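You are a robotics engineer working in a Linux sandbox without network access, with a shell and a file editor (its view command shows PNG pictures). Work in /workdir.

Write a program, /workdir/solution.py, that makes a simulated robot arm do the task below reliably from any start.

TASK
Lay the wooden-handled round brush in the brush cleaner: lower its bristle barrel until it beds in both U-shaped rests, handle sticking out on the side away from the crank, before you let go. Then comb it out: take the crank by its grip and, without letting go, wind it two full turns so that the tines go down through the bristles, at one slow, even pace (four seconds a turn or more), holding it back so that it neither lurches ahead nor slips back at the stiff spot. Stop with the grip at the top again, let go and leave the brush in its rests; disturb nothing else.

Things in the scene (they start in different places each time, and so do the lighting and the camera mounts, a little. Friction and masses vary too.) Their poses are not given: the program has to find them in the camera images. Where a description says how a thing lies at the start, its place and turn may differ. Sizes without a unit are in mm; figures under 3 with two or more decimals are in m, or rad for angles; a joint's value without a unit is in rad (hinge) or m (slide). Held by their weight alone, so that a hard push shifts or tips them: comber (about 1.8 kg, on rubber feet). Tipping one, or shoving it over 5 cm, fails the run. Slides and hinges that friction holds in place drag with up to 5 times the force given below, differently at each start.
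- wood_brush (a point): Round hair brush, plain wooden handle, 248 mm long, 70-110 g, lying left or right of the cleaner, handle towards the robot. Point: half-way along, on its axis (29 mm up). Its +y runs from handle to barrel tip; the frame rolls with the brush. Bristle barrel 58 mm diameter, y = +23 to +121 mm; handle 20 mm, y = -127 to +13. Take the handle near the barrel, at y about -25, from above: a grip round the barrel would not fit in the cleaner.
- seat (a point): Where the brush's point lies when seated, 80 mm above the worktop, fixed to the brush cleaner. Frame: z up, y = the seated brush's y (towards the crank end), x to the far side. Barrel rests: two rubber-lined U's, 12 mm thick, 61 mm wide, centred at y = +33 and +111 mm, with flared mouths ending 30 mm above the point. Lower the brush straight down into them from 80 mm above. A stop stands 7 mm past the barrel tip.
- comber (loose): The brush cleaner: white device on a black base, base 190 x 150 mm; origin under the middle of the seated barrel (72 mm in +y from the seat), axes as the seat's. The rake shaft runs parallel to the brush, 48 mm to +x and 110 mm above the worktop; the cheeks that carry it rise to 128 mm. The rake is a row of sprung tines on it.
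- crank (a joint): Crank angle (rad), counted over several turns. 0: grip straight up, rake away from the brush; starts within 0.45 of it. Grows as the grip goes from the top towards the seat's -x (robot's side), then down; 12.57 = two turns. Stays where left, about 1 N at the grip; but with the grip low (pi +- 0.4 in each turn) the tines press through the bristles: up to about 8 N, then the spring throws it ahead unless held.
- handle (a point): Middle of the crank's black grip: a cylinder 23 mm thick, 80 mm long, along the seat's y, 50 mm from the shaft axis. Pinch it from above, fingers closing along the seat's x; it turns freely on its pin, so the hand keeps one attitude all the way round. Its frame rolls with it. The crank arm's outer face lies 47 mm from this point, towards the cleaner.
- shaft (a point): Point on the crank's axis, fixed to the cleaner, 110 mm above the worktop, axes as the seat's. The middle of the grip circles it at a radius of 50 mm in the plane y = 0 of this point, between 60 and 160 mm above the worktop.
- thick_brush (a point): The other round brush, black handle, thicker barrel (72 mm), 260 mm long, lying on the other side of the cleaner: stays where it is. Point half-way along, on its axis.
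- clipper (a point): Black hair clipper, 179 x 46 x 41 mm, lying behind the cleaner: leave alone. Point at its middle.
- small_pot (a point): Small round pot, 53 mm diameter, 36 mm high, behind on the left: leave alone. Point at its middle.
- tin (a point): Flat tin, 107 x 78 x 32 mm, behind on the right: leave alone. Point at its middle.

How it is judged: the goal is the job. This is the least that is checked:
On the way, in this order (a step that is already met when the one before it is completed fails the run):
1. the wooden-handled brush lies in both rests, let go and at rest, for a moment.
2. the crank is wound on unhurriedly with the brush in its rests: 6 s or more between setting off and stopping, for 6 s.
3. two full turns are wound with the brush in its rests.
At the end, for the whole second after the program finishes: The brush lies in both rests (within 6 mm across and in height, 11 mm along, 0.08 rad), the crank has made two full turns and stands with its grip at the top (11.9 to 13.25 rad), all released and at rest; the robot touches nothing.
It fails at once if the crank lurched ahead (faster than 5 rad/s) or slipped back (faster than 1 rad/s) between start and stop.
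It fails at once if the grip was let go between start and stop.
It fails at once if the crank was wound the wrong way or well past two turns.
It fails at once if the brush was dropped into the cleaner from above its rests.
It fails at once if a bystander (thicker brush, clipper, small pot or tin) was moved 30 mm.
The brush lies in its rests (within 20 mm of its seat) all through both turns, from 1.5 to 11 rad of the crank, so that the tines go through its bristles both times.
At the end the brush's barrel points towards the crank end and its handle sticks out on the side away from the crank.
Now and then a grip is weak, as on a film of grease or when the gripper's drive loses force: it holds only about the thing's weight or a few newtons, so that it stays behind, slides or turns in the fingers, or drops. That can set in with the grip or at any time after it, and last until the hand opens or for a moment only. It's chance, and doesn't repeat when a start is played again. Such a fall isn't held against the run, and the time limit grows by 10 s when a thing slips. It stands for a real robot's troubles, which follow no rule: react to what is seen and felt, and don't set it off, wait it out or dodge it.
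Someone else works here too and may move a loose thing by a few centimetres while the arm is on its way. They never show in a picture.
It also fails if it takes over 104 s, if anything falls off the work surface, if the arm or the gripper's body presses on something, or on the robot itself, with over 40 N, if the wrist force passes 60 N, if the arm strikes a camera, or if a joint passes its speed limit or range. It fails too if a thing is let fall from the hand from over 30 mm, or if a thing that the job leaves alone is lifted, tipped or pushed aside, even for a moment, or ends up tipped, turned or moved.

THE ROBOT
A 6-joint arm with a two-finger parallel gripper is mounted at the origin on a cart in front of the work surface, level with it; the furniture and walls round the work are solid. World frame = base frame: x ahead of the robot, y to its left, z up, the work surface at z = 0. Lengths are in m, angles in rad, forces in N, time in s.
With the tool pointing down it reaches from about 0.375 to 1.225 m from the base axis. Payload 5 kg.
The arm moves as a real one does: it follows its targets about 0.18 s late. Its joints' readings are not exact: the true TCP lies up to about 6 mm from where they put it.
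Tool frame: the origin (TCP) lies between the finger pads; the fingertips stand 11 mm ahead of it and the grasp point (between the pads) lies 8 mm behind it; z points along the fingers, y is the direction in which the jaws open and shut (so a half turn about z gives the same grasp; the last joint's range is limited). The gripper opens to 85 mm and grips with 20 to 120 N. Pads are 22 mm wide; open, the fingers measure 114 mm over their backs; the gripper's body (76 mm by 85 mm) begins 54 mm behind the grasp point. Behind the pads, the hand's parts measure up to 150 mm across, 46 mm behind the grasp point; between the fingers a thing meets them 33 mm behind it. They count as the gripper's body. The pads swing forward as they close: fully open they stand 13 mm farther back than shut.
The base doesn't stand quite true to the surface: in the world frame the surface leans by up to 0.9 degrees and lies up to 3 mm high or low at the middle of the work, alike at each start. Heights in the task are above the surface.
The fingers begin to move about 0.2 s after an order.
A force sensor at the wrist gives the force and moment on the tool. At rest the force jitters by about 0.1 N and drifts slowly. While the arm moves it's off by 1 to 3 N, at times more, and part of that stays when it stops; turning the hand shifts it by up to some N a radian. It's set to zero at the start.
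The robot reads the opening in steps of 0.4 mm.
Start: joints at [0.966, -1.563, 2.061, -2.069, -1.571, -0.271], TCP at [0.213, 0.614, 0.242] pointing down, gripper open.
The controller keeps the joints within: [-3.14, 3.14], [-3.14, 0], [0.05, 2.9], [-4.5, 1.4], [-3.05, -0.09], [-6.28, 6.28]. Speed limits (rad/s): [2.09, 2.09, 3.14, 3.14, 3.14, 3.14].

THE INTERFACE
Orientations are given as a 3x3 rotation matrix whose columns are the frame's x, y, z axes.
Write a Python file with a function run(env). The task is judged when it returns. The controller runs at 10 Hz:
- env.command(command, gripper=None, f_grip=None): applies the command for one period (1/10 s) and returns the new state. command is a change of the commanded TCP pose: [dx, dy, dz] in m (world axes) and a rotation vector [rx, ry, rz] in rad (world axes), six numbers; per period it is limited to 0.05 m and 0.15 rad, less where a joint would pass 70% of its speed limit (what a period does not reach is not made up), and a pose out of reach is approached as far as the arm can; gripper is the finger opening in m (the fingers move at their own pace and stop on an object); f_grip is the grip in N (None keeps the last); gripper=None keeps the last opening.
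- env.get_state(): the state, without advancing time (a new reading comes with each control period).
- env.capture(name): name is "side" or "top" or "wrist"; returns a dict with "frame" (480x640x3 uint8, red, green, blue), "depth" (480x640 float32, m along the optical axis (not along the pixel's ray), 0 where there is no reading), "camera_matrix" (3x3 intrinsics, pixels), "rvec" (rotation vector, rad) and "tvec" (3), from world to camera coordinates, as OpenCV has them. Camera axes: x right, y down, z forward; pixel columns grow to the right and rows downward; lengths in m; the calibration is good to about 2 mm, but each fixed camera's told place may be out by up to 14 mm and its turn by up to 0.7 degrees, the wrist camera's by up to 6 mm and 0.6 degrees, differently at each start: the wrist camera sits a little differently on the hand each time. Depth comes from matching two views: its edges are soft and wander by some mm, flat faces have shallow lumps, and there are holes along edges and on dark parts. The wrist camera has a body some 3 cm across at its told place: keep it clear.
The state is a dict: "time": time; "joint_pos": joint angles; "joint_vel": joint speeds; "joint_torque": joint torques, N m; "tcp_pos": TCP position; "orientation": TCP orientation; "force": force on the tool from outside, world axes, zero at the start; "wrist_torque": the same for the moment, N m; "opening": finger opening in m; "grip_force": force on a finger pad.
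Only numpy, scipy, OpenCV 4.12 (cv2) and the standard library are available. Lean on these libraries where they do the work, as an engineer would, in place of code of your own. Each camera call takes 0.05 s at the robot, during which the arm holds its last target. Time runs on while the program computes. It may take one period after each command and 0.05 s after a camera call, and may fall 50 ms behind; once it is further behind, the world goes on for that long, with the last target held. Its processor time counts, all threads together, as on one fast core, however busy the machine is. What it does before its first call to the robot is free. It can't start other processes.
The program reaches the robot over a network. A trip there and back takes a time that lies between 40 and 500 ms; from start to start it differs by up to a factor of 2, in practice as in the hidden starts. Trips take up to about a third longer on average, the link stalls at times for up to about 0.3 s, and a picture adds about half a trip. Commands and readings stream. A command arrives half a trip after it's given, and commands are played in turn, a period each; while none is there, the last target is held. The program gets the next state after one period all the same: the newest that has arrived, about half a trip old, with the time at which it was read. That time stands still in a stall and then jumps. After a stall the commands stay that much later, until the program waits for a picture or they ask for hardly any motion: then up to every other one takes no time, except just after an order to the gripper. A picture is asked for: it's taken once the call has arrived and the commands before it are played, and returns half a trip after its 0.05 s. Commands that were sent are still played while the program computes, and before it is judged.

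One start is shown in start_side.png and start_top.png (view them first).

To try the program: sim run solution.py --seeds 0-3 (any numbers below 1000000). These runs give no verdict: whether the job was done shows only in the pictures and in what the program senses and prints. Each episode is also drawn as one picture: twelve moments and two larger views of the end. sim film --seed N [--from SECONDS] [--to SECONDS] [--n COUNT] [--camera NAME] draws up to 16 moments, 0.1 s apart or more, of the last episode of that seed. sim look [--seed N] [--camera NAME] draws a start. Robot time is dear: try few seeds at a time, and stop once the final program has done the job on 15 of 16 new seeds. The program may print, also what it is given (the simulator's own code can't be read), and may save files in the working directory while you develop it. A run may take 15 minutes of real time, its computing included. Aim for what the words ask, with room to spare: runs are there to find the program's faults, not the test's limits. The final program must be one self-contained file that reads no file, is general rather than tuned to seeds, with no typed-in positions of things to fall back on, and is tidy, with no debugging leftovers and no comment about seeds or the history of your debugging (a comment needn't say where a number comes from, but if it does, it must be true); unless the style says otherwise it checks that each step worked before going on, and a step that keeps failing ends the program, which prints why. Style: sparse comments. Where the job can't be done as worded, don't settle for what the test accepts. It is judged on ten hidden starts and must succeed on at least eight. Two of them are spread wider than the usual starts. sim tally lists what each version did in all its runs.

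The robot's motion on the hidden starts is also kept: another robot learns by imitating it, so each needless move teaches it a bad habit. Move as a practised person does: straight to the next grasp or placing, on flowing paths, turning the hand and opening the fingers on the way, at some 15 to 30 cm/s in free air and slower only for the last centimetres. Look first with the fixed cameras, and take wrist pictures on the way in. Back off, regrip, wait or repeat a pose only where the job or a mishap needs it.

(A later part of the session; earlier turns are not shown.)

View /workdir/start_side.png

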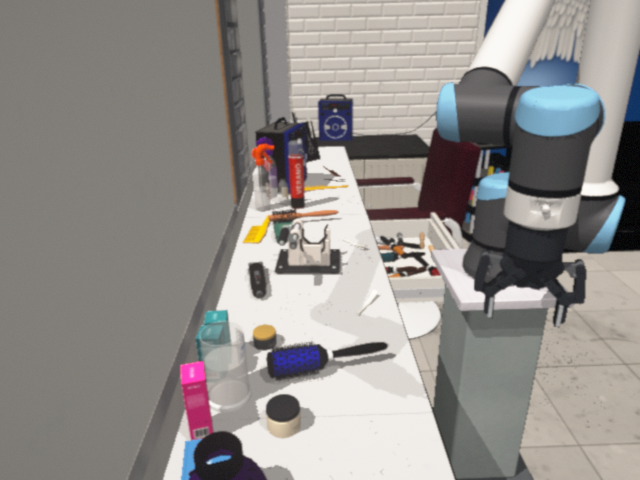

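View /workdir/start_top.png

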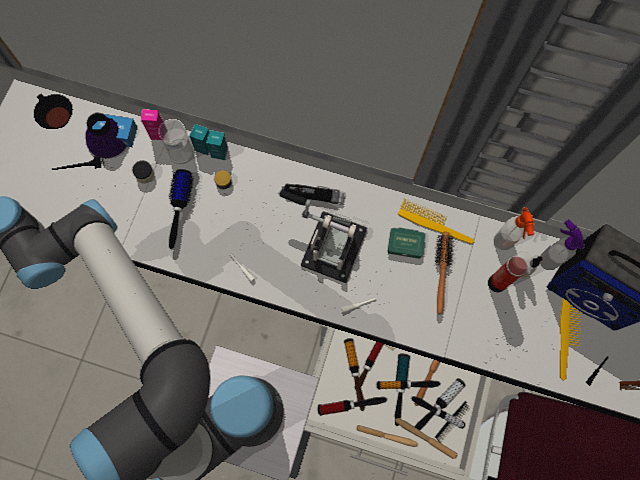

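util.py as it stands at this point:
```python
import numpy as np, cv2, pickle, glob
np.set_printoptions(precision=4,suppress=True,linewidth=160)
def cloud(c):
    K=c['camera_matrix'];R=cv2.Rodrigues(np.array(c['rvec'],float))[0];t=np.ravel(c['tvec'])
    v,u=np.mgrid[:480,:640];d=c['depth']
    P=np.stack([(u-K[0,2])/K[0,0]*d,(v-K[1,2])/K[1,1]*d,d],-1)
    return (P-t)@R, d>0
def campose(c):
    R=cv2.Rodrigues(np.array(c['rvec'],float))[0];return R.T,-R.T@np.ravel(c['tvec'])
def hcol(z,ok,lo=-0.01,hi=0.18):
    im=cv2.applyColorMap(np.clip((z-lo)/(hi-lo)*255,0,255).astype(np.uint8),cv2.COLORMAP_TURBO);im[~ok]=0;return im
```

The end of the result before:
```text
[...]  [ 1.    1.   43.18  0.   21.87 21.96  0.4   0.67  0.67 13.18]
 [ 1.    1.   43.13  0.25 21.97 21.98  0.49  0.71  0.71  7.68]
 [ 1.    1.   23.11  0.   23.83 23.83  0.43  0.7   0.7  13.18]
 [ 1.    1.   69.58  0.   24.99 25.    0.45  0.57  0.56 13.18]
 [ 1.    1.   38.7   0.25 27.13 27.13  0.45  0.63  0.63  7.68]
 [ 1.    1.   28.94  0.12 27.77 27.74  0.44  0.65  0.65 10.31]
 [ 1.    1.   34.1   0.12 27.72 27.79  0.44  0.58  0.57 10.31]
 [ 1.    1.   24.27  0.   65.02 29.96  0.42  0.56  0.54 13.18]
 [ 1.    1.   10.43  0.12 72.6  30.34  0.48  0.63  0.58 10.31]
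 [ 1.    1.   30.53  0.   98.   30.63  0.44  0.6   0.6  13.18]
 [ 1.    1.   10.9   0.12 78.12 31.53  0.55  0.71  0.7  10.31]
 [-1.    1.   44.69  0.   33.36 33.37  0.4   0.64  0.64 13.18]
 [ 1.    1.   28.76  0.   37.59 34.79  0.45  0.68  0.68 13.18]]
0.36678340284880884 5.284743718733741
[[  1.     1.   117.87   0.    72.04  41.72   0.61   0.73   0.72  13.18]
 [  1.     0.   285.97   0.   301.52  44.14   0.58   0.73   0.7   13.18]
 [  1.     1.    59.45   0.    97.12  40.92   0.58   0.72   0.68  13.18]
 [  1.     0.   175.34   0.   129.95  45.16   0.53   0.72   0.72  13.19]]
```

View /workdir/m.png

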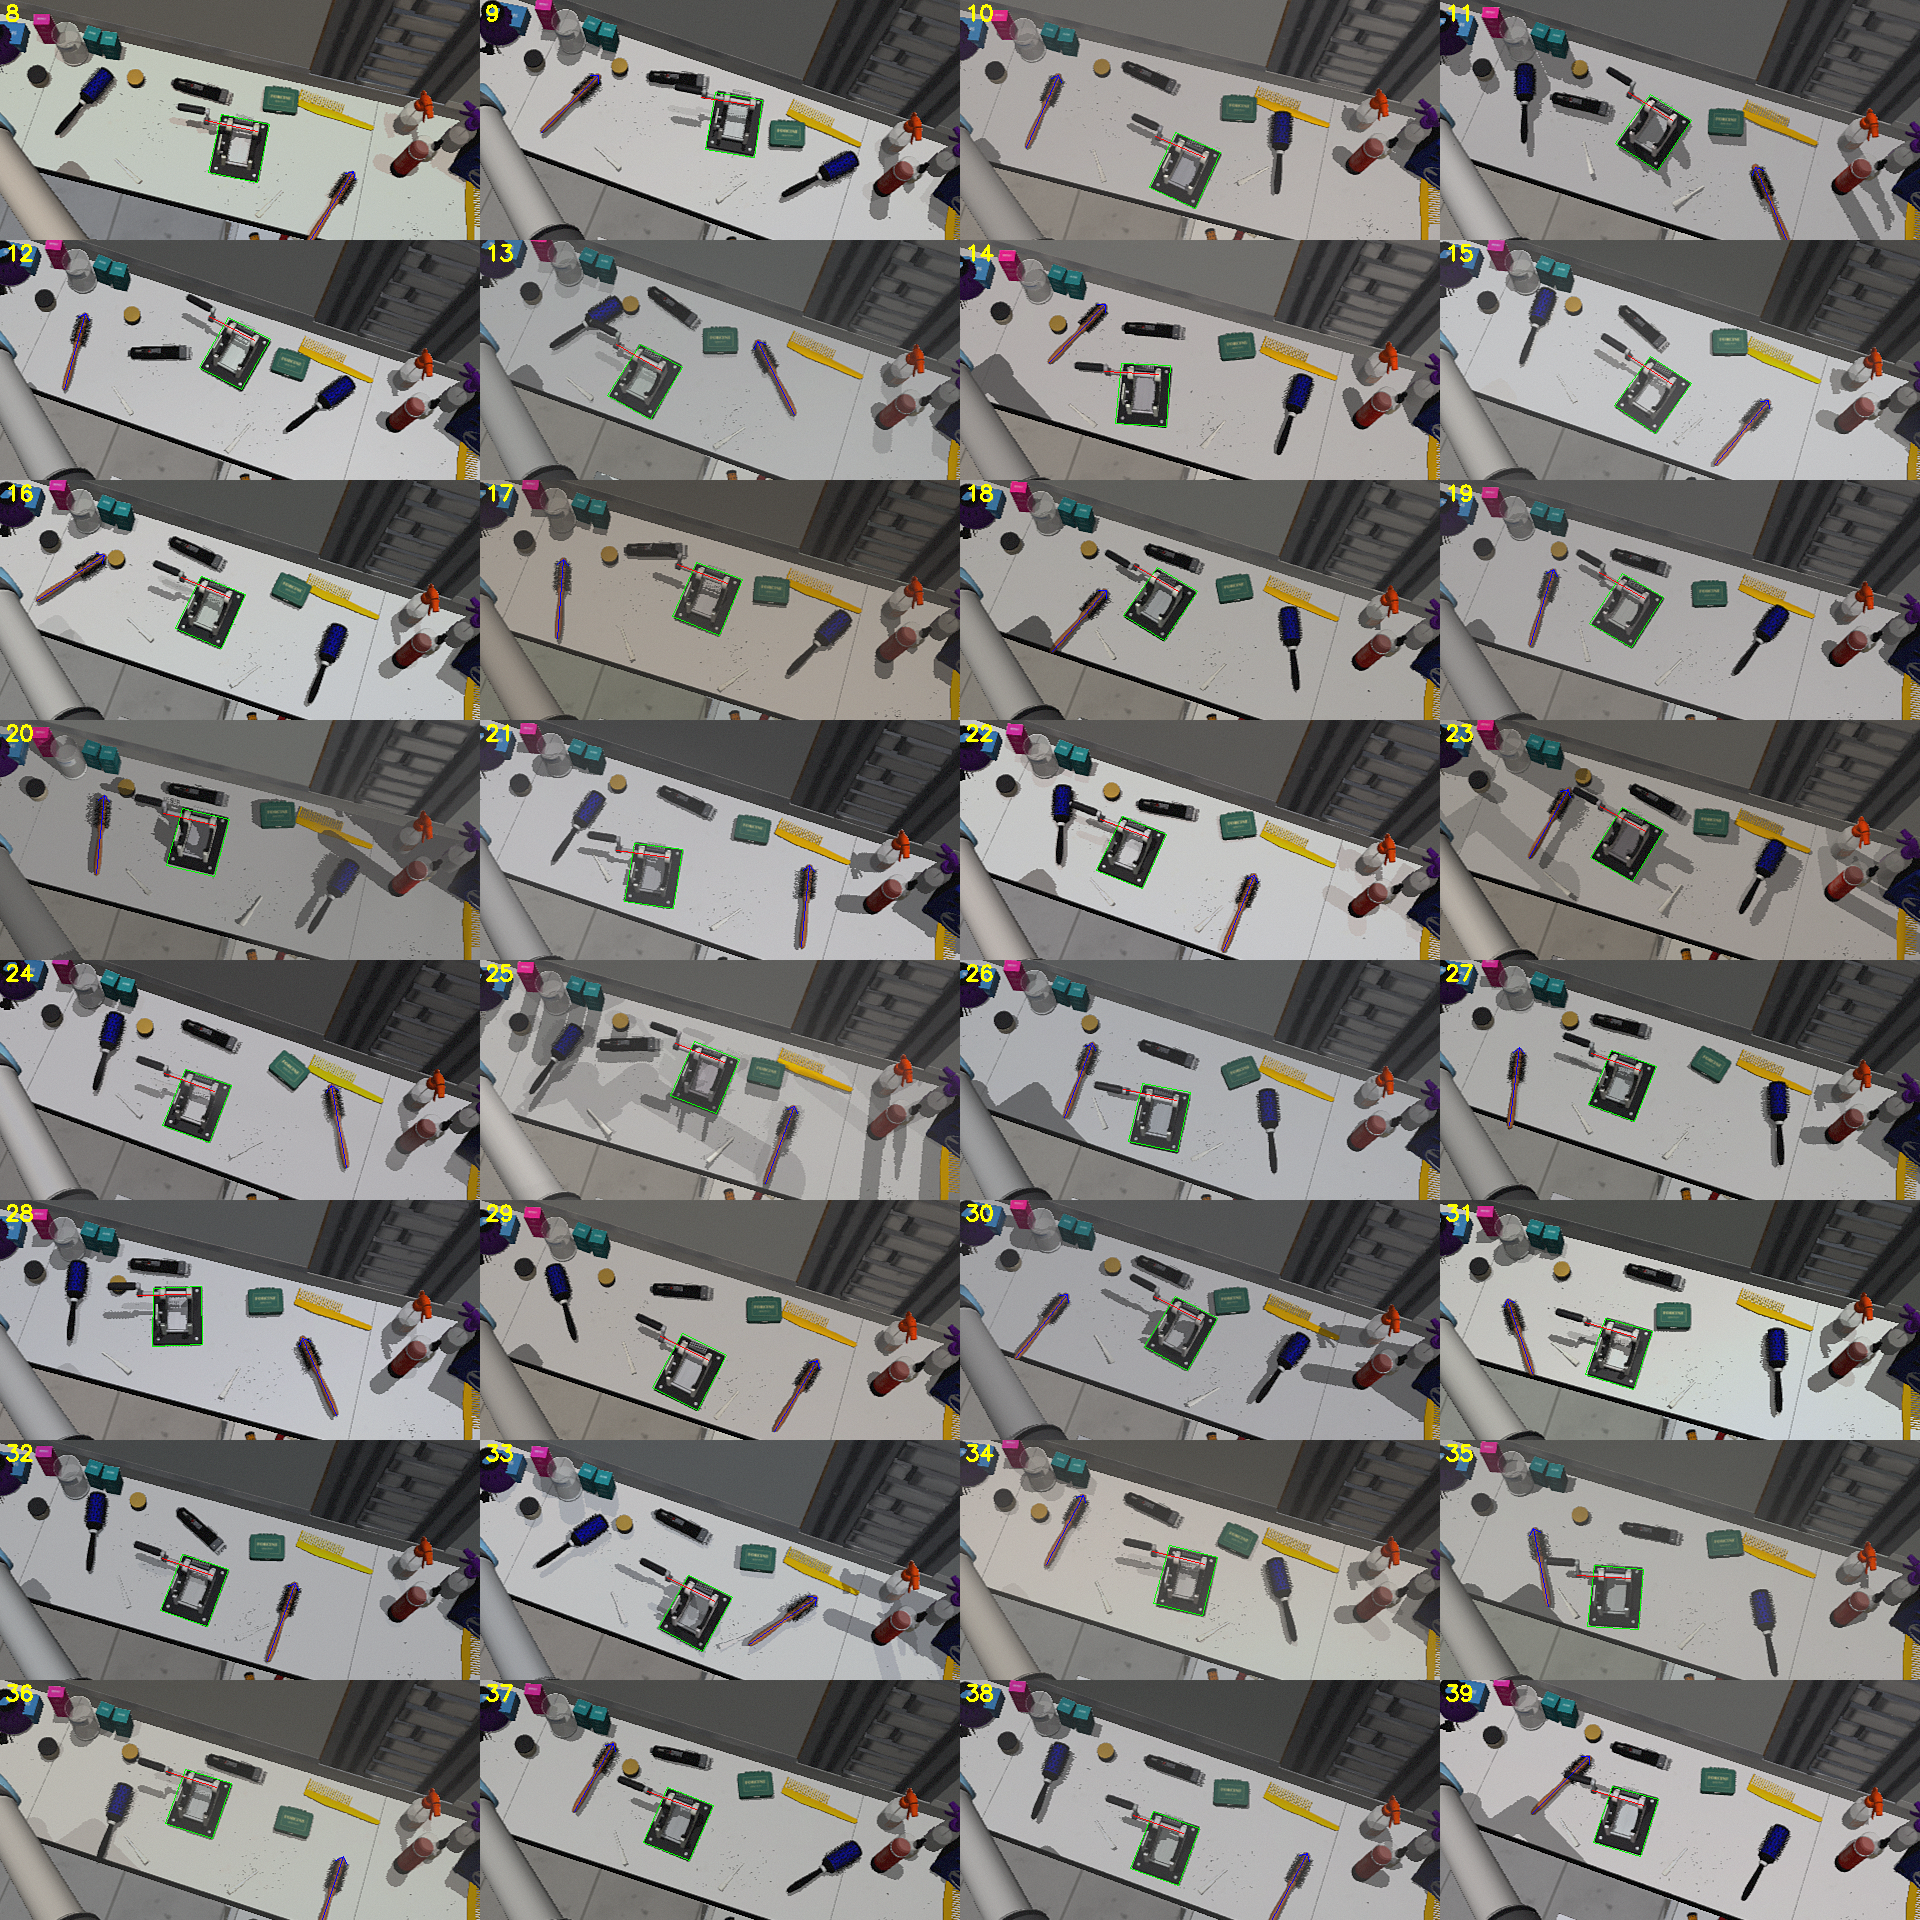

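```bash
cd /workdir; cat part1.py part2.py wrap.py > dev.py; cat > pw.py <<'E'
from util import *
import sys
from scipy.optimize import least_squares
ims=[]
for f in sys.argv[1:]:
    s0,L=pickle.load(open(f,'rb'));L=[e for e in L if e[0]=='cmd'];i=[k for k,e in enumerate(L) if e[2]==0][-1];j=[k for k,e in enumerate(L) if k>i and e[2]][0]
    S=[e[3] for e in L[i:j]];R=S[0]['orientation'];ey=R[:,0];ex=np.cross(ey,[0,0,1]);B=np.c_[ex,ey,np.cross(ex,ey)]
    p=np.array([s['tcp_pos'] for s in S])@B;F=(np.array([s['force'] for s in S])-S[0]['force'])@B;M=(np.array([s['wrist_torque'] for s in S])-S[0]['wrist_torque'])@B
    c=(p.max(0)+p.min(0))/2;th=np.unwrap(np.arctan2(-(p[:,0]-c[0]),p[:,2]-c[2]));sp=np.c_[-np.sin(th),0*th,np.cos(th)];tg=np.c_[-np.cos(th),0*th,-np.sin(th)]
    im=np.full((320,1500,3),255,np.uint8)
    for y in range(-15,16,5): im[160-y*10]=200 if y else 0
    for k in range(9): im[:,int(80+k*np.pi/2*110)]=200
    for y,col in [((F*sp).sum(1),(0,0,255)),((F*tg).sum(1),(255,0,0)),(F[:,1],(0,160,0)),(M[:,2]*10,(200,0,200)),(F[:,2],(0,180,230))]: cv2.polylines(im,[np.c_[80+th*110,160-y*10].astype(np.int32)],False,col)
    cv2.putText(im,f[-14:]+' red radial, blue tang, green axial, mag Mz, yellow Fz',(5,15),0,.5,0);ims.append(im)
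cv2.imwrite('d.png',np.vstack(ims))
E
sim run dev.py --seeds 6,7,12,35,39 | tee out.txt; python3 pw.py $(grep -o 'data/run.*' out.txt)
```

View /workdir/d.png

```text
seed 6: ran (35.63 s, 0.88 s of it while the program computed)
  peaks (forces smoothed over 0.04 s; joint_speed as a share of its limit): {'wrist_N': 17.42, 'joint_speed': 0.31}
  printed:
    offset [ 1.  -2.3  6.4]
    cleaner [ 544. -127.    0.] [0.18 0.  ]
    brush [ 419.5 -318.5   29. ] [-1.317  0.   ]
    brush [ 421.8 -312.9   26.7] [-1.306  0.015]
    plan [  0. -27.  -8.] 0.0 False
    held [-0.2 -0.6 -0.9] [ 0.003 -0.009]
    cleaner None wall inf [ 548.9 -130.8   -1.3] [ 0.202 -0.009]
    held [-0.3 -0.7 -0.8] [ 0.006 -0.001]
    seated [-0.1 -1.1 -0. ] [0.004 0.008]
    bear [-0.66360022 -0.36994721  1.30379571]
    cleaner -0.37371426353157394 wall 0.776 [ 5.511e+02 -1.301e+02 -3.000e-01] [ 0.21  -0.008]
    seated [-1.1  0.   1.2] [-0.01   0.006]
     15.3 s: the brush lies in its rests
    lean 0.0
    shift [-0.41191495  1.96830355 -0.21386733]
    cleaner 0.016457924128423534 wall 0.776 [ 5.510e+02 -1.273e+02  1.000e-01] [ 0.206 -0.006]
     34.1 s: two turns are wound and the grip stands at the top
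    /workdir/data/run_5329532926.pkl
seed 7: ran (34.25 s, 0.91 s of it while the program computed)
  peaks (forces smoothed over 0.04 s; joint_speed as a share of its limit): {'wrist_N': 15.42, 'joint_speed': 0.57}
  printed:
    offset [1.  1.4 2.5]
    cleaner [574. -49.   0.] [-0.18  0.  ]
    brush [473.5 241.7  29. ] [-1.657  0.   ]
    brush [474.9 243.8  29.9] [-1.648  0.018]
    plan [ -0. -27.  -8.] 0.0 True
    brush [474.8 243.3  29.7] [-1.649  0.015]
    plan [ -0. -27.  -8.] -0.0 True
    held [-0.3  0.3 -5.5] [ 0.011 -0.1  ]
    cleaner None wall inf [ 5.711e+02 -5.240e+01  1.000e-01] [-0.138 -0.004]
    held [-0.4 -0.  -4.9] [ 0.011 -0.078]
    seated [-0.1 -1.6  0.6] [0.    0.022]
    bear [-3.0547178  -2.31971202  4.54330278]
    cleaner -0.1850346699131357 wall 0.776 [573.2 -51.6   0.6] [-0.135 -0.003]
    seated [-0.6 -1.1  1.1] [-0.004  0.009]
     14.2 s: the brush lies in its rests
    lean 0.0
    shift [0.31555416 1.99910557 0.25130405]
    cleaner -0.016248867043223165 wall 0.775 [575.4 -49.3   1. ] [-0.124 -0.001]
     32.8 s: two turns are wound and the grip stands at the top
    /workdir/data/run_5330188761.pkl
seed 12: ran (32.48 s, 0.92 s of it while the program computed)
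  peaks (forces smoothed over 0.04 s; joint_speed as a share of its limit): {'wrist_N': 15.98, 'joint_speed': 0.44}
  printed:
    offset [-1.3 -0.   5.3]
    cleaner [611. -52.   0.] [-0.18  0.  ]
    brush [473.4 415.3  29. ] [-1.448  0.   ]
    brush [469.2 408.8  30.1] [-1.431  0.02 ]
    plan [ -0. -27.  -8.] -0.0 False
    held [ 0.1  1.  -0.8] [-0.005 -0.011]
    cleaner None wall inf [612.5 -62.1   1. ] [-0.175  0.001]
    held [ 0.1  1.5 -0.5] [-0.002 -0.006]
    seated [-0.  -0.5  0.1] [0.002 0.006]
    bear [ 0.30437182 -0.0396248   1.55162262]
    cleaner -0.1398569748074568 wall 0.776 [613.5 -61.2   1.4] [-0.17   0.003]
    seated [-0.8  0.3  1. ] [-0.01  0.01]
     12.7 s: the brush lies in its rests
    lean 0.43496553411123023
    shift [1.22039268 0.77248522 0.19200008]
    cleaner -0.03470545341497669 wall 0.775 [615.3 -60.6   2.1] [-0.154  0.003]
     31.0 s: two turns are wound and the grip stands at the top
    /workdir/data/run_5325124967.pkl
seed 35: ran (62.89 s, 1.29 s of it while the program computed)
  peaks (forces smoothed over 0.04 s; joint_speed as a share of its limit): {'wrist_N': 7.27, 'joint_speed': 0.7}; upsets: ['brush_wood was moved 22 mm at 2.4 s']
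  printed:
    offset [ 4.5 -1.6 -2.3]
    cleaner [420.  71.   0.] [0.24 0.  ]
    brush [448.  314.7  29. ] [-1.036  0.   ]
    brush [464.6 297.9  27.3] [-1.028  0.019]
    plan [  1. -85.  -2.] 0.48 True
    brush [462.1 295.1  28.2] [-1.027  0.014]
    plan [  1. -85.  -2.] 0.48 True
    held [-0.1 59.2 -7.4] [ 0.003 -0.013]
    cleaner None wall inf [427.4  65.2  -2.3] [ 0.264 -0.005]
    held [-3.3 59.4 -4.4] [0.037 0.022]
    seated [0.4 7.6 2.3] [-0.001  0.024]
    bear [-1.33127421  0.18037698  0.56688083]
    held [-3.4 59.9 -4.3] [0.038 0.023]
    seated [0.3 8.2 1.2] [-0.     0.025]
    bear [-1.17457333  0.36288068  0.45859016]
    held [-3.4 59.9 -3.7] [0.038 0.03 ]
    seated [0.3 8.1 0.6] [-0.001  0.032]
    bear [-1.55165759 -0.29359403  2.21024727]
    cleaner -0.3657595777830575 wall inf [429.6  65.7  -1.9] [ 0.27  -0.004]
    seated [-1.  11.9  1.2] [-0.006  0.006]
     18.1 s: the brush does not lie right
    brush [442.2   6.8  79.2] [ 0.265 -0.003]
    plan [  0. -45.  -8.] 0.0 True
    brush [442.3   4.6  78.8] [ 0.268 -0.003]
    plan [  0. -45.  -8.] 0.0 True
    held [-0.9  9.8 -0.9] [0.026 0.002]
    cleaner None wall inf [427.3  64.5  -2.6] [ 0.261 -0.006]
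    held [-1.8  9.9  4.9] [0.049 0.155]
    seated [0.6 7.6 5.6] [-0.009  0.142]
     27.2 s: the brush has not bedded in the rests
    held [-1.1  9.9  2.3] [0.034 0.083]
    cleaner None wall inf [427.2  64.6  -2.6] [ 0.26  -0.006]
    held [-1.8  8.6  8. ] [0.048 0.242]
    seated [0.6 6.8 5.6] [-0.016  0.15 ]
     31.9 s: the brush has not bedded in the rests
    held [-1.   9.8  6. ] [0.028 0.184]
     33.3 s: the brush has slipped in the fingers
    brush [427.9 279.8  27.7] [-0.832  0.016]
    plan [  1. -65.  -3.] 0.37 True
    brush [427.  277.3  28.1] [-0.834  0.015]
    plan [  1. -65.  -3.] 0.37 True
    held [ 0.4 35.2 -6.7] [-0.006 -0.02 ]
    cleaner None wall inf [427.3  64.9  -2.5] [ 0.266 -0.006]
    held [-2.  36.2 -4.5] [0.032 0.015]
    seated [0.6 9.4 1.8] [-0.002  0.023]
     51.9 s: the brush has not bedded in the rests
    held [-1.5 35.8 -5.6] [ 0.023 -0.003]
    cleaner None wall inf [426.9  64.5  -2.7] [ 0.265 -0.007]
    held [-3.5 35.   1.6] [0.055 0.111]
    seated [0.7 7.8 6.8] [-0.004  0.103]
     56.6 s: the brush has not bedded in the rests
    held [-2.2 35.8 -3.5] [0.035 0.032]
    cleaner None wall inf [426.9  64.9  -2.6] [ 0.258 -0.006]
    held [-3.7 35.   5.5] [0.059 0.173]
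    seated [0.9 8.  8.5] [-0.011  0.13 ]
     61.5 s: the brush has not bedded in the rests
    Stopped: the brush cannot be brought into the rests
    /workdir/data/run_5361349261.pkl
seed 39: ran (34.98 s, 0.7 s of it while the program computed)
  peaks (forces smoothed over 0.04 s; joint_speed as a share of its limit): {'wrist_N': 14.63, 'joint_speed': 0.61}
  printed:
    offset [-1.5 -3.   1.6]
    cleaner [469.  60.   0.] [0.06 0.  ]
    brush [514.9 285.5  29.8] [-1.998  0.   ]
    brush [519.4 299.9  29.4] [-1.958  0.012]
    plan [  1. -45.  -5.] 0.25 True
    brush [520.2 298.8  29.8] [-1.96  0.01]
    plan [  1. -45.  -5.] 0.25 True
    held [-0.1 19.2 -4.1] [ 0.002 -0.008]
    cleaner None wall inf [469.4  69.   -1.3] [ 0.07  -0.005]
    held [-0.2 20.2 -3.7] [0.004 0.002]
    seated [-0.1 -0.   0.3] [0.002 0.01 ]
    bear [-1.04492936 -0.41776592  1.37465031]
    cleaner -0.137440543214101 wall inf [471.4  69.6  -0.7] [ 0.078 -0.003]
    seated [-1.1  0.3  1.3] [-0.01   0.005]
     15.1 s: the brush lies in its rests
    lean 0.0
    shift [0.51847609 1.04778598 0.18821029]
    cleaner 0.004405958402462467 wall inf [472.9  72.2  -0.5] [ 0.082 -0.001]
     33.6 s: two turns are wound and the grip stands at the top
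    /workdir/data/run_5359149642.pkl
seed 6 drawn, picture: /workdir/pics/film_56_6.png
seed 7 drawn, picture: /workdir/pics/film_56_7.png
seed 12 drawn, picture: /workdir/pics/film_56_12.png
seed 35 drawn, picture: /workdir/pics/film_56_35.png
seed 39 drawn, picture: /workdir/pics/film_56_39.png
5 run
Traceback (most recent call last):
  File "/workdir/pw.py", line 6, in <module>
    s0,L=pickle.load(open(f,'rb'));L=[e for e in L if e[0]=='cmd'];i=[k for k,e in enumerate(L) if e[2]==0][-1];j=[k for k,e in enumerate(L) if k>i and e[2]][0]
                                                                                                                  ~~~~~~~~~~~~~~~~~~~~~~~~~~~~~~~~~~~~~~~~~~~^^^
IndexError: list index out of range
```

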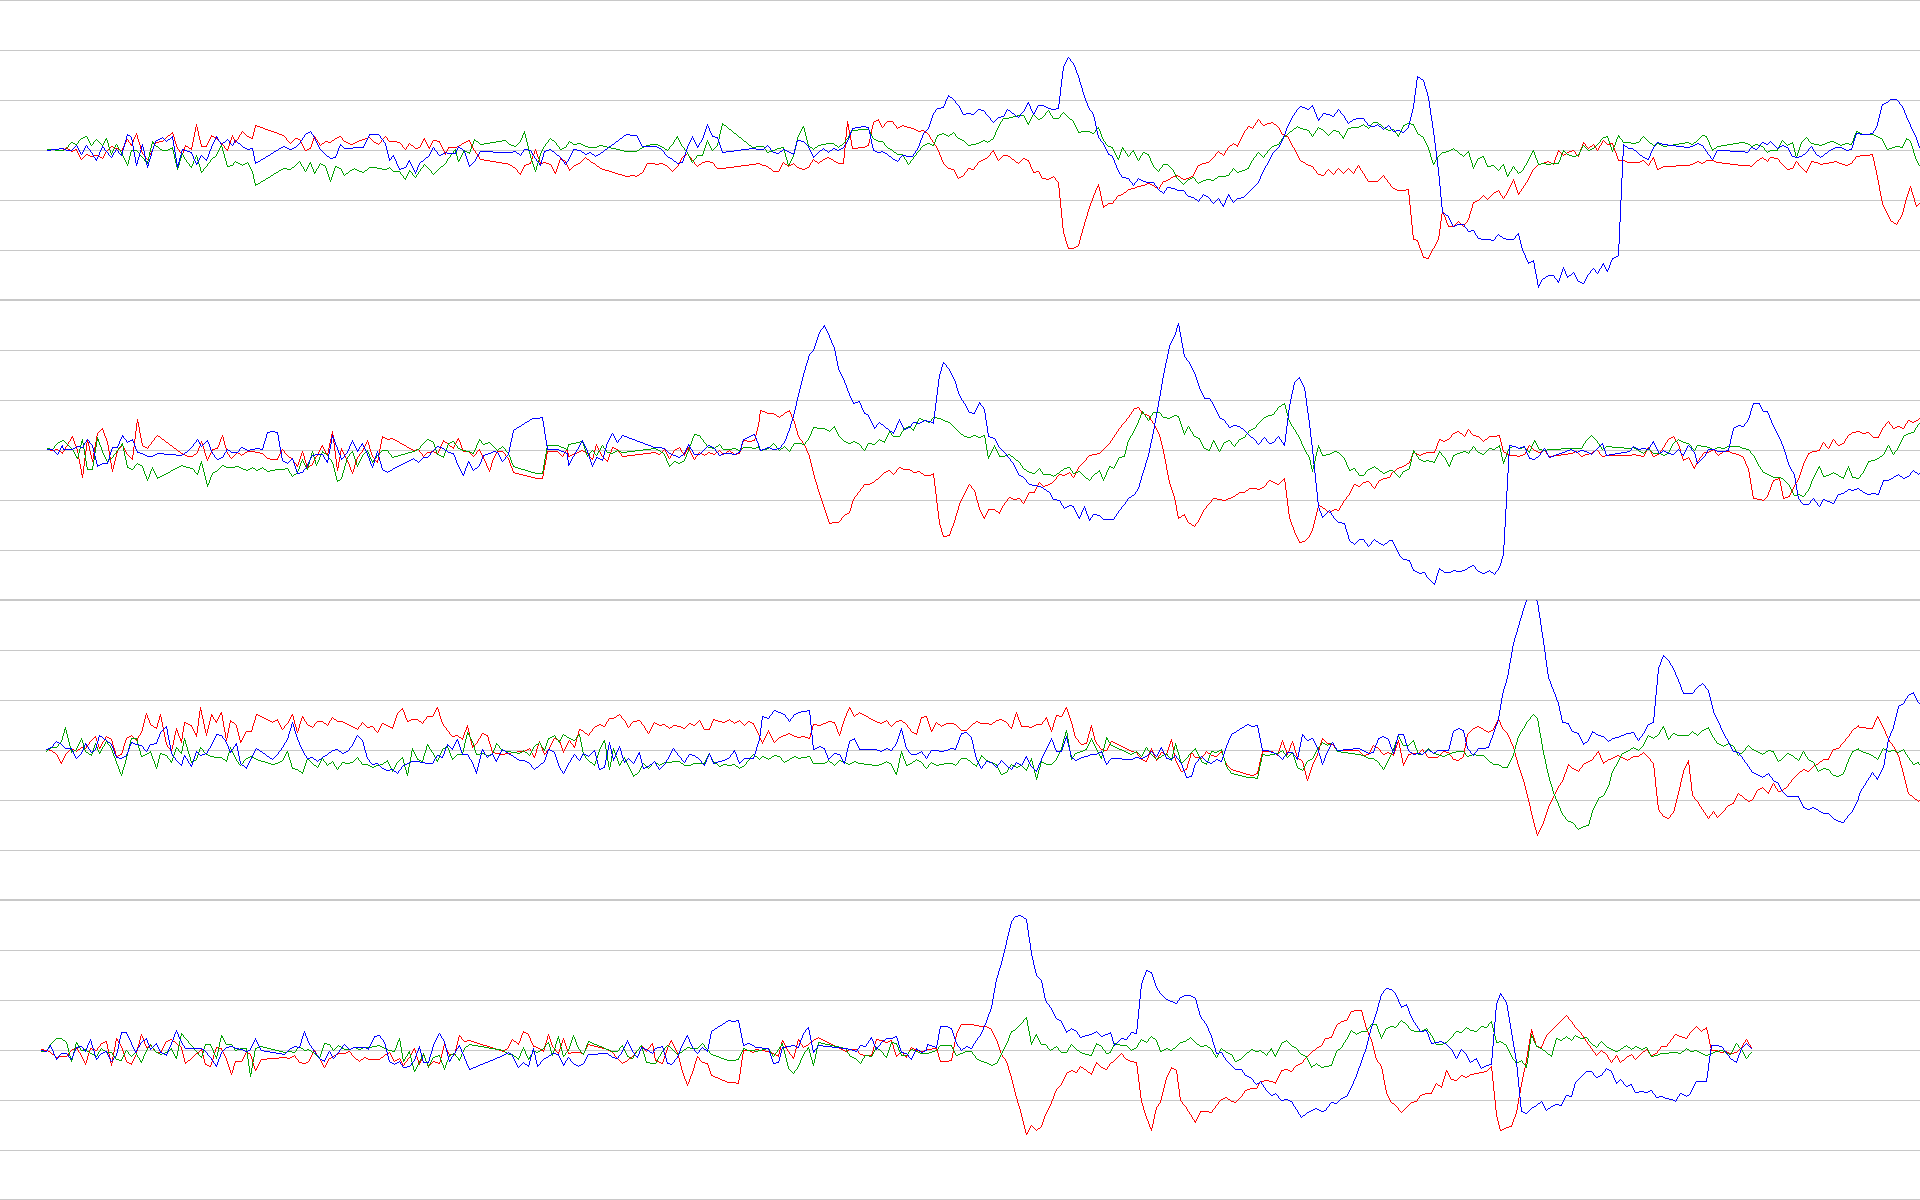

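```bash
cd /workdir; python3 pw.py $(grep -o 'data/run.*' out.txt | grep -v 5361349261); python3 -c "
from util import *
s0,L=pickle.load(open('data/run_5361349261.pkl','rb'))
np.set_printoptions(precision=2)
for e in L:
    if e[0]=='cmd' and 6<e[3]['time']<11: print('%.2f'%e[3]['time'],e[3]['joint_vel'],e[1][:3]*10,e[1][3:]*10,e[3]['tcp_pos'])
"
```

View /workdir/d.png

```text
6.06 [-0.  0.  0. -0.  0. -0.] [0. 0. 0.] [0. 0. 0.] [0.39 0.25 0.03]
6.16 [-0.  0.  0. -0.  0. -0.] [0. 0. 0.] [0. 0. 0.] [0.39 0.25 0.03]
6.25 [-0.  0.  0. -0.  0.  0.] [-0.01  0.01  0.03] [0. 0. 0.] [0.39 0.25 0.03]
6.35 [ 0.   -0.   -0.    0.01 -0.    0.  ] [-0.02  0.04  0.08] [0. 0. 0.] [0.39 0.25 0.03]
6.45 [ 0.02 -0.05 -0.01  0.07  0.    0.02] [-0.04  0.06  0.13] [0. 0. 0.] [0.39 0.25 0.03]
6.55 [ 0.06 -0.14 -0.04  0.22 -0.    0.07] [-0.05  0.08  0.18] [0. 0. 0.] [0.39 0.25 0.03]
6.65 [ 0.12 -0.25 -0.08  0.4  -0.    0.13] [-0.07  0.11  0.23] [0. 0. 0.] [0.39 0.26 0.04]
6.75 [ 0.18 -0.36 -0.13  0.59 -0.    0.2 ] [-0.07  0.11  0.24] [0. 0. 0.] [0.38 0.26 0.05]
6.85 [ 0.23 -0.44 -0.2   0.76 -0.    0.26] [-0.07  0.11  0.24] [0. 0. 0.] [0.38 0.27 0.07]
6.95 [ 0.26 -0.46 -0.25  0.85 -0.    0.3 ] [-0.07  0.11  0.24] [0. 0. 0.] [0.37 0.28 0.09]
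7.05 [ 0.28 -0.43 -0.29  0.86  0.    0.31] [-0.07  0.1   0.25] [0. 0. 0.] [0.37 0.29 0.11]
7.15 [ 0.28 -0.38 -0.32  0.85  0.    0.31] [-0.04 -0.04  0.26] [0. 0. 0.] [0.36 0.3  0.13]
7.26 [ 0.24 -0.35 -0.32  0.8   0.01  0.27] [ 0.02 -0.21  0.17] [0.01 0.02 0.05] [0.35 0.31 0.16]
7.34 [ 0.11 -0.4  -0.26  0.72  0.01  0.13] [ 0.04 -0.26  0.08] [0.04 0.11 0.27] [0.35 0.32 0.18]
7.45 [-0.18 -0.49 -0.06  0.43  0.01 -0.25] [ 0.05 -0.27  0.04] [0.08 0.21 0.51] [0.34 0.31 0.21]
7.55 [-0.42 -0.52  0.13  0.12  0.06 -0.67] [ 0.05 -0.27  0.02] [0.11 0.29 0.73] [0.34 0.3  0.22]
7.65 [-0.6  -0.53  0.24 -0.11  0.15 -1.09] [ 0.06 -0.27  0.  ] [0.14 0.37 0.92] [0.35 0.27 0.24]
7.76 [-0.77 -0.54  0.29 -0.24  0.29 -1.5 ] [ 0.06 -0.27 -0.01] [0.16 0.43 1.07] [0.35 0.25 0.24]
7.85 [-0.9  -0.53  0.3  -0.25  0.42 -1.79] [ 0.06 -0.27 -0.02] [0.18 0.47 1.18] [0.35 0.22 0.24]
7.95 [-1.02 -0.5   0.26 -0.18  0.55 -2.02] [ 0.06 -0.27 -0.02] [0.19 0.5  1.24] [0.36 0.19 0.24]
8.05 [-1.09 -0.43  0.2  -0.05  0.63 -2.12] [ 0.06 -0.27 -0.03] [0.19 0.5  1.25] [0.37 0.17 0.24]
8.15 [-1.12 -0.34  0.12  0.09  0.65 -2.17] [ 0.06 -0.26 -0.03] [0.19 0.48 1.21] [0.37 0.14 0.24]
8.24 [-1.12 -0.23  0.06  0.2   0.63 -2.18] [ 0.05 -0.22 -0.03] [0.17 0.45 1.12] [0.38 0.12 0.24]
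8.34 [-1.08 -0.09 -0.02  0.29  0.57 -2.18] [ 0.04 -0.19 -0.03] [0.15 0.4  0.98] [0.38 0.1  0.24]
8.44 [-0.94  0.05 -0.08  0.33  0.44 -2.03] [ 0.03 -0.15 -0.02] [0.12 0.33 0.81] [0.39 0.07 0.24]
8.54 [-0.75  0.16 -0.13  0.32  0.3  -1.77] [ 0.02 -0.11 -0.02] [0.09 0.24 0.6 ] [0.39 0.05 0.23]
8.66 [-0.53  0.21 -0.14  0.27  0.16 -1.4 ] [ 0.02 -0.07 -0.01] [0.06 0.15 0.37] [0.4  0.03 0.23]
8.76 [-0.36  0.21 -0.13  0.21  0.08 -1.06] [ 0.01 -0.02 -0.  ] [0.02 0.05 0.13] [0.4  0.01 0.23]
9.18 [-0.01  0.01 -0.01  0.01  0.   -0.05] [ 0.02 -0.02 -0.  ] [ 0.   -0.01  0.01] [ 0.4  -0.01  0.23]
9.28 [-0.01  0.01 -0.   -0.    0.   -0.02] [ 0.05 -0.06 -0.01] [ 0.01 -0.03  0.02] [ 0.4  -0.01  0.23]
9.38 [-0.03  0.04 -0.01 -0.03  0.01 -0.04] [ 0.09 -0.1  -0.03] [ 0.02 -0.05  0.03] [ 0.41 -0.01  0.23]
9.48 [-0.08  0.11 -0.03 -0.1   0.02 -0.09] [ 0.11 -0.12 -0.05] [ 0.03 -0.06  0.03] [ 0.41 -0.02  0.22]
9.58 [-0.12  0.19 -0.04 -0.17  0.04 -0.15] [ 0.1  -0.12 -0.07] [ 0.03 -0.06  0.04] [ 0.41 -0.02  0.22]
9.68 [-0.16  0.27 -0.05 -0.25  0.05 -0.18] [ 0.1  -0.11 -0.09] [ 0.03 -0.06  0.04] [ 0.42 -0.03  0.22]
9.79 [-0.16  0.31 -0.04 -0.31  0.06 -0.19] [ 0.08 -0.09 -0.13] [ 0.03 -0.05  0.03] [ 0.43 -0.04  0.21]
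9.88 [-0.15  0.33 -0.01 -0.35  0.06 -0.18] [ 0.05 -0.05 -0.16] [ 0.02 -0.04  0.02] [ 0.44 -0.05  0.21]
9.98 [-0.12  0.34  0.04 -0.41  0.05 -0.15] [ 0.01 -0.01 -0.17] [ 0.01 -0.02  0.01] [ 0.45 -0.06  0.2 ]
10.08 [-0.08  0.32  0.09 -0.43  0.04 -0.11] [ 0.   -0.   -0.17] [ 0. -0.  0.] [ 0.46 -0.07  0.19]
10.18 [-0.05  0.3   0.14 -0.45  0.03 -0.06] [ 0.   -0.   -0.16] [0. 0. 0.] [ 0.46 -0.08  0.17]
10.28 [-0.02  0.29  0.17 -0.47  0.01 -0.03] [ 0.   -0.   -0.13] [0. 0. 0.] [ 0.46 -0.08  0.16]
10.38 [-0.01  0.29  0.17 -0.46  0.   -0.01] [ 0.   -0.   -0.09] [0. 0. 0.] [ 0.47 -0.08  0.14]
10.47 [-0.    0.27  0.15 -0.42  0.   -0.  ] [ 0.   -0.   -0.06] [0. 0. 0.] [ 0.47 -0.08  0.12]
10.57 [-0.    0.23  0.12 -0.34 -0.   -0.  ] [ 0.   -0.   -0.03] [0. 0. 0.] [ 0.47 -0.08  0.11]
10.68 [-0.    0.16  0.08 -0.24 -0.    0.  ] [ 0.   -0.   -0.03] [0. 0. 0.] [ 0.47 -0.08  0.1 ]
10.79 [ 0.    0.11  0.04 -0.15 -0.    0.  ] [ 0.   -0.   -0.03] [0. 0. 0.] [ 0.47 -0.08  0.09]
10.89 [ 0.    0.08  0.03 -0.12 -0.    0.01] [ 0.   -0.   -0.03] [0. 0. 0.] [ 0.47 -0.08  0.09]
10.98 [ 0.    0.07  0.03 -0.11  0.    0.  ] [ 0.   -0.   -0.02] [0. 0. 0.] [ 0.47 -0.08  0.09]
```

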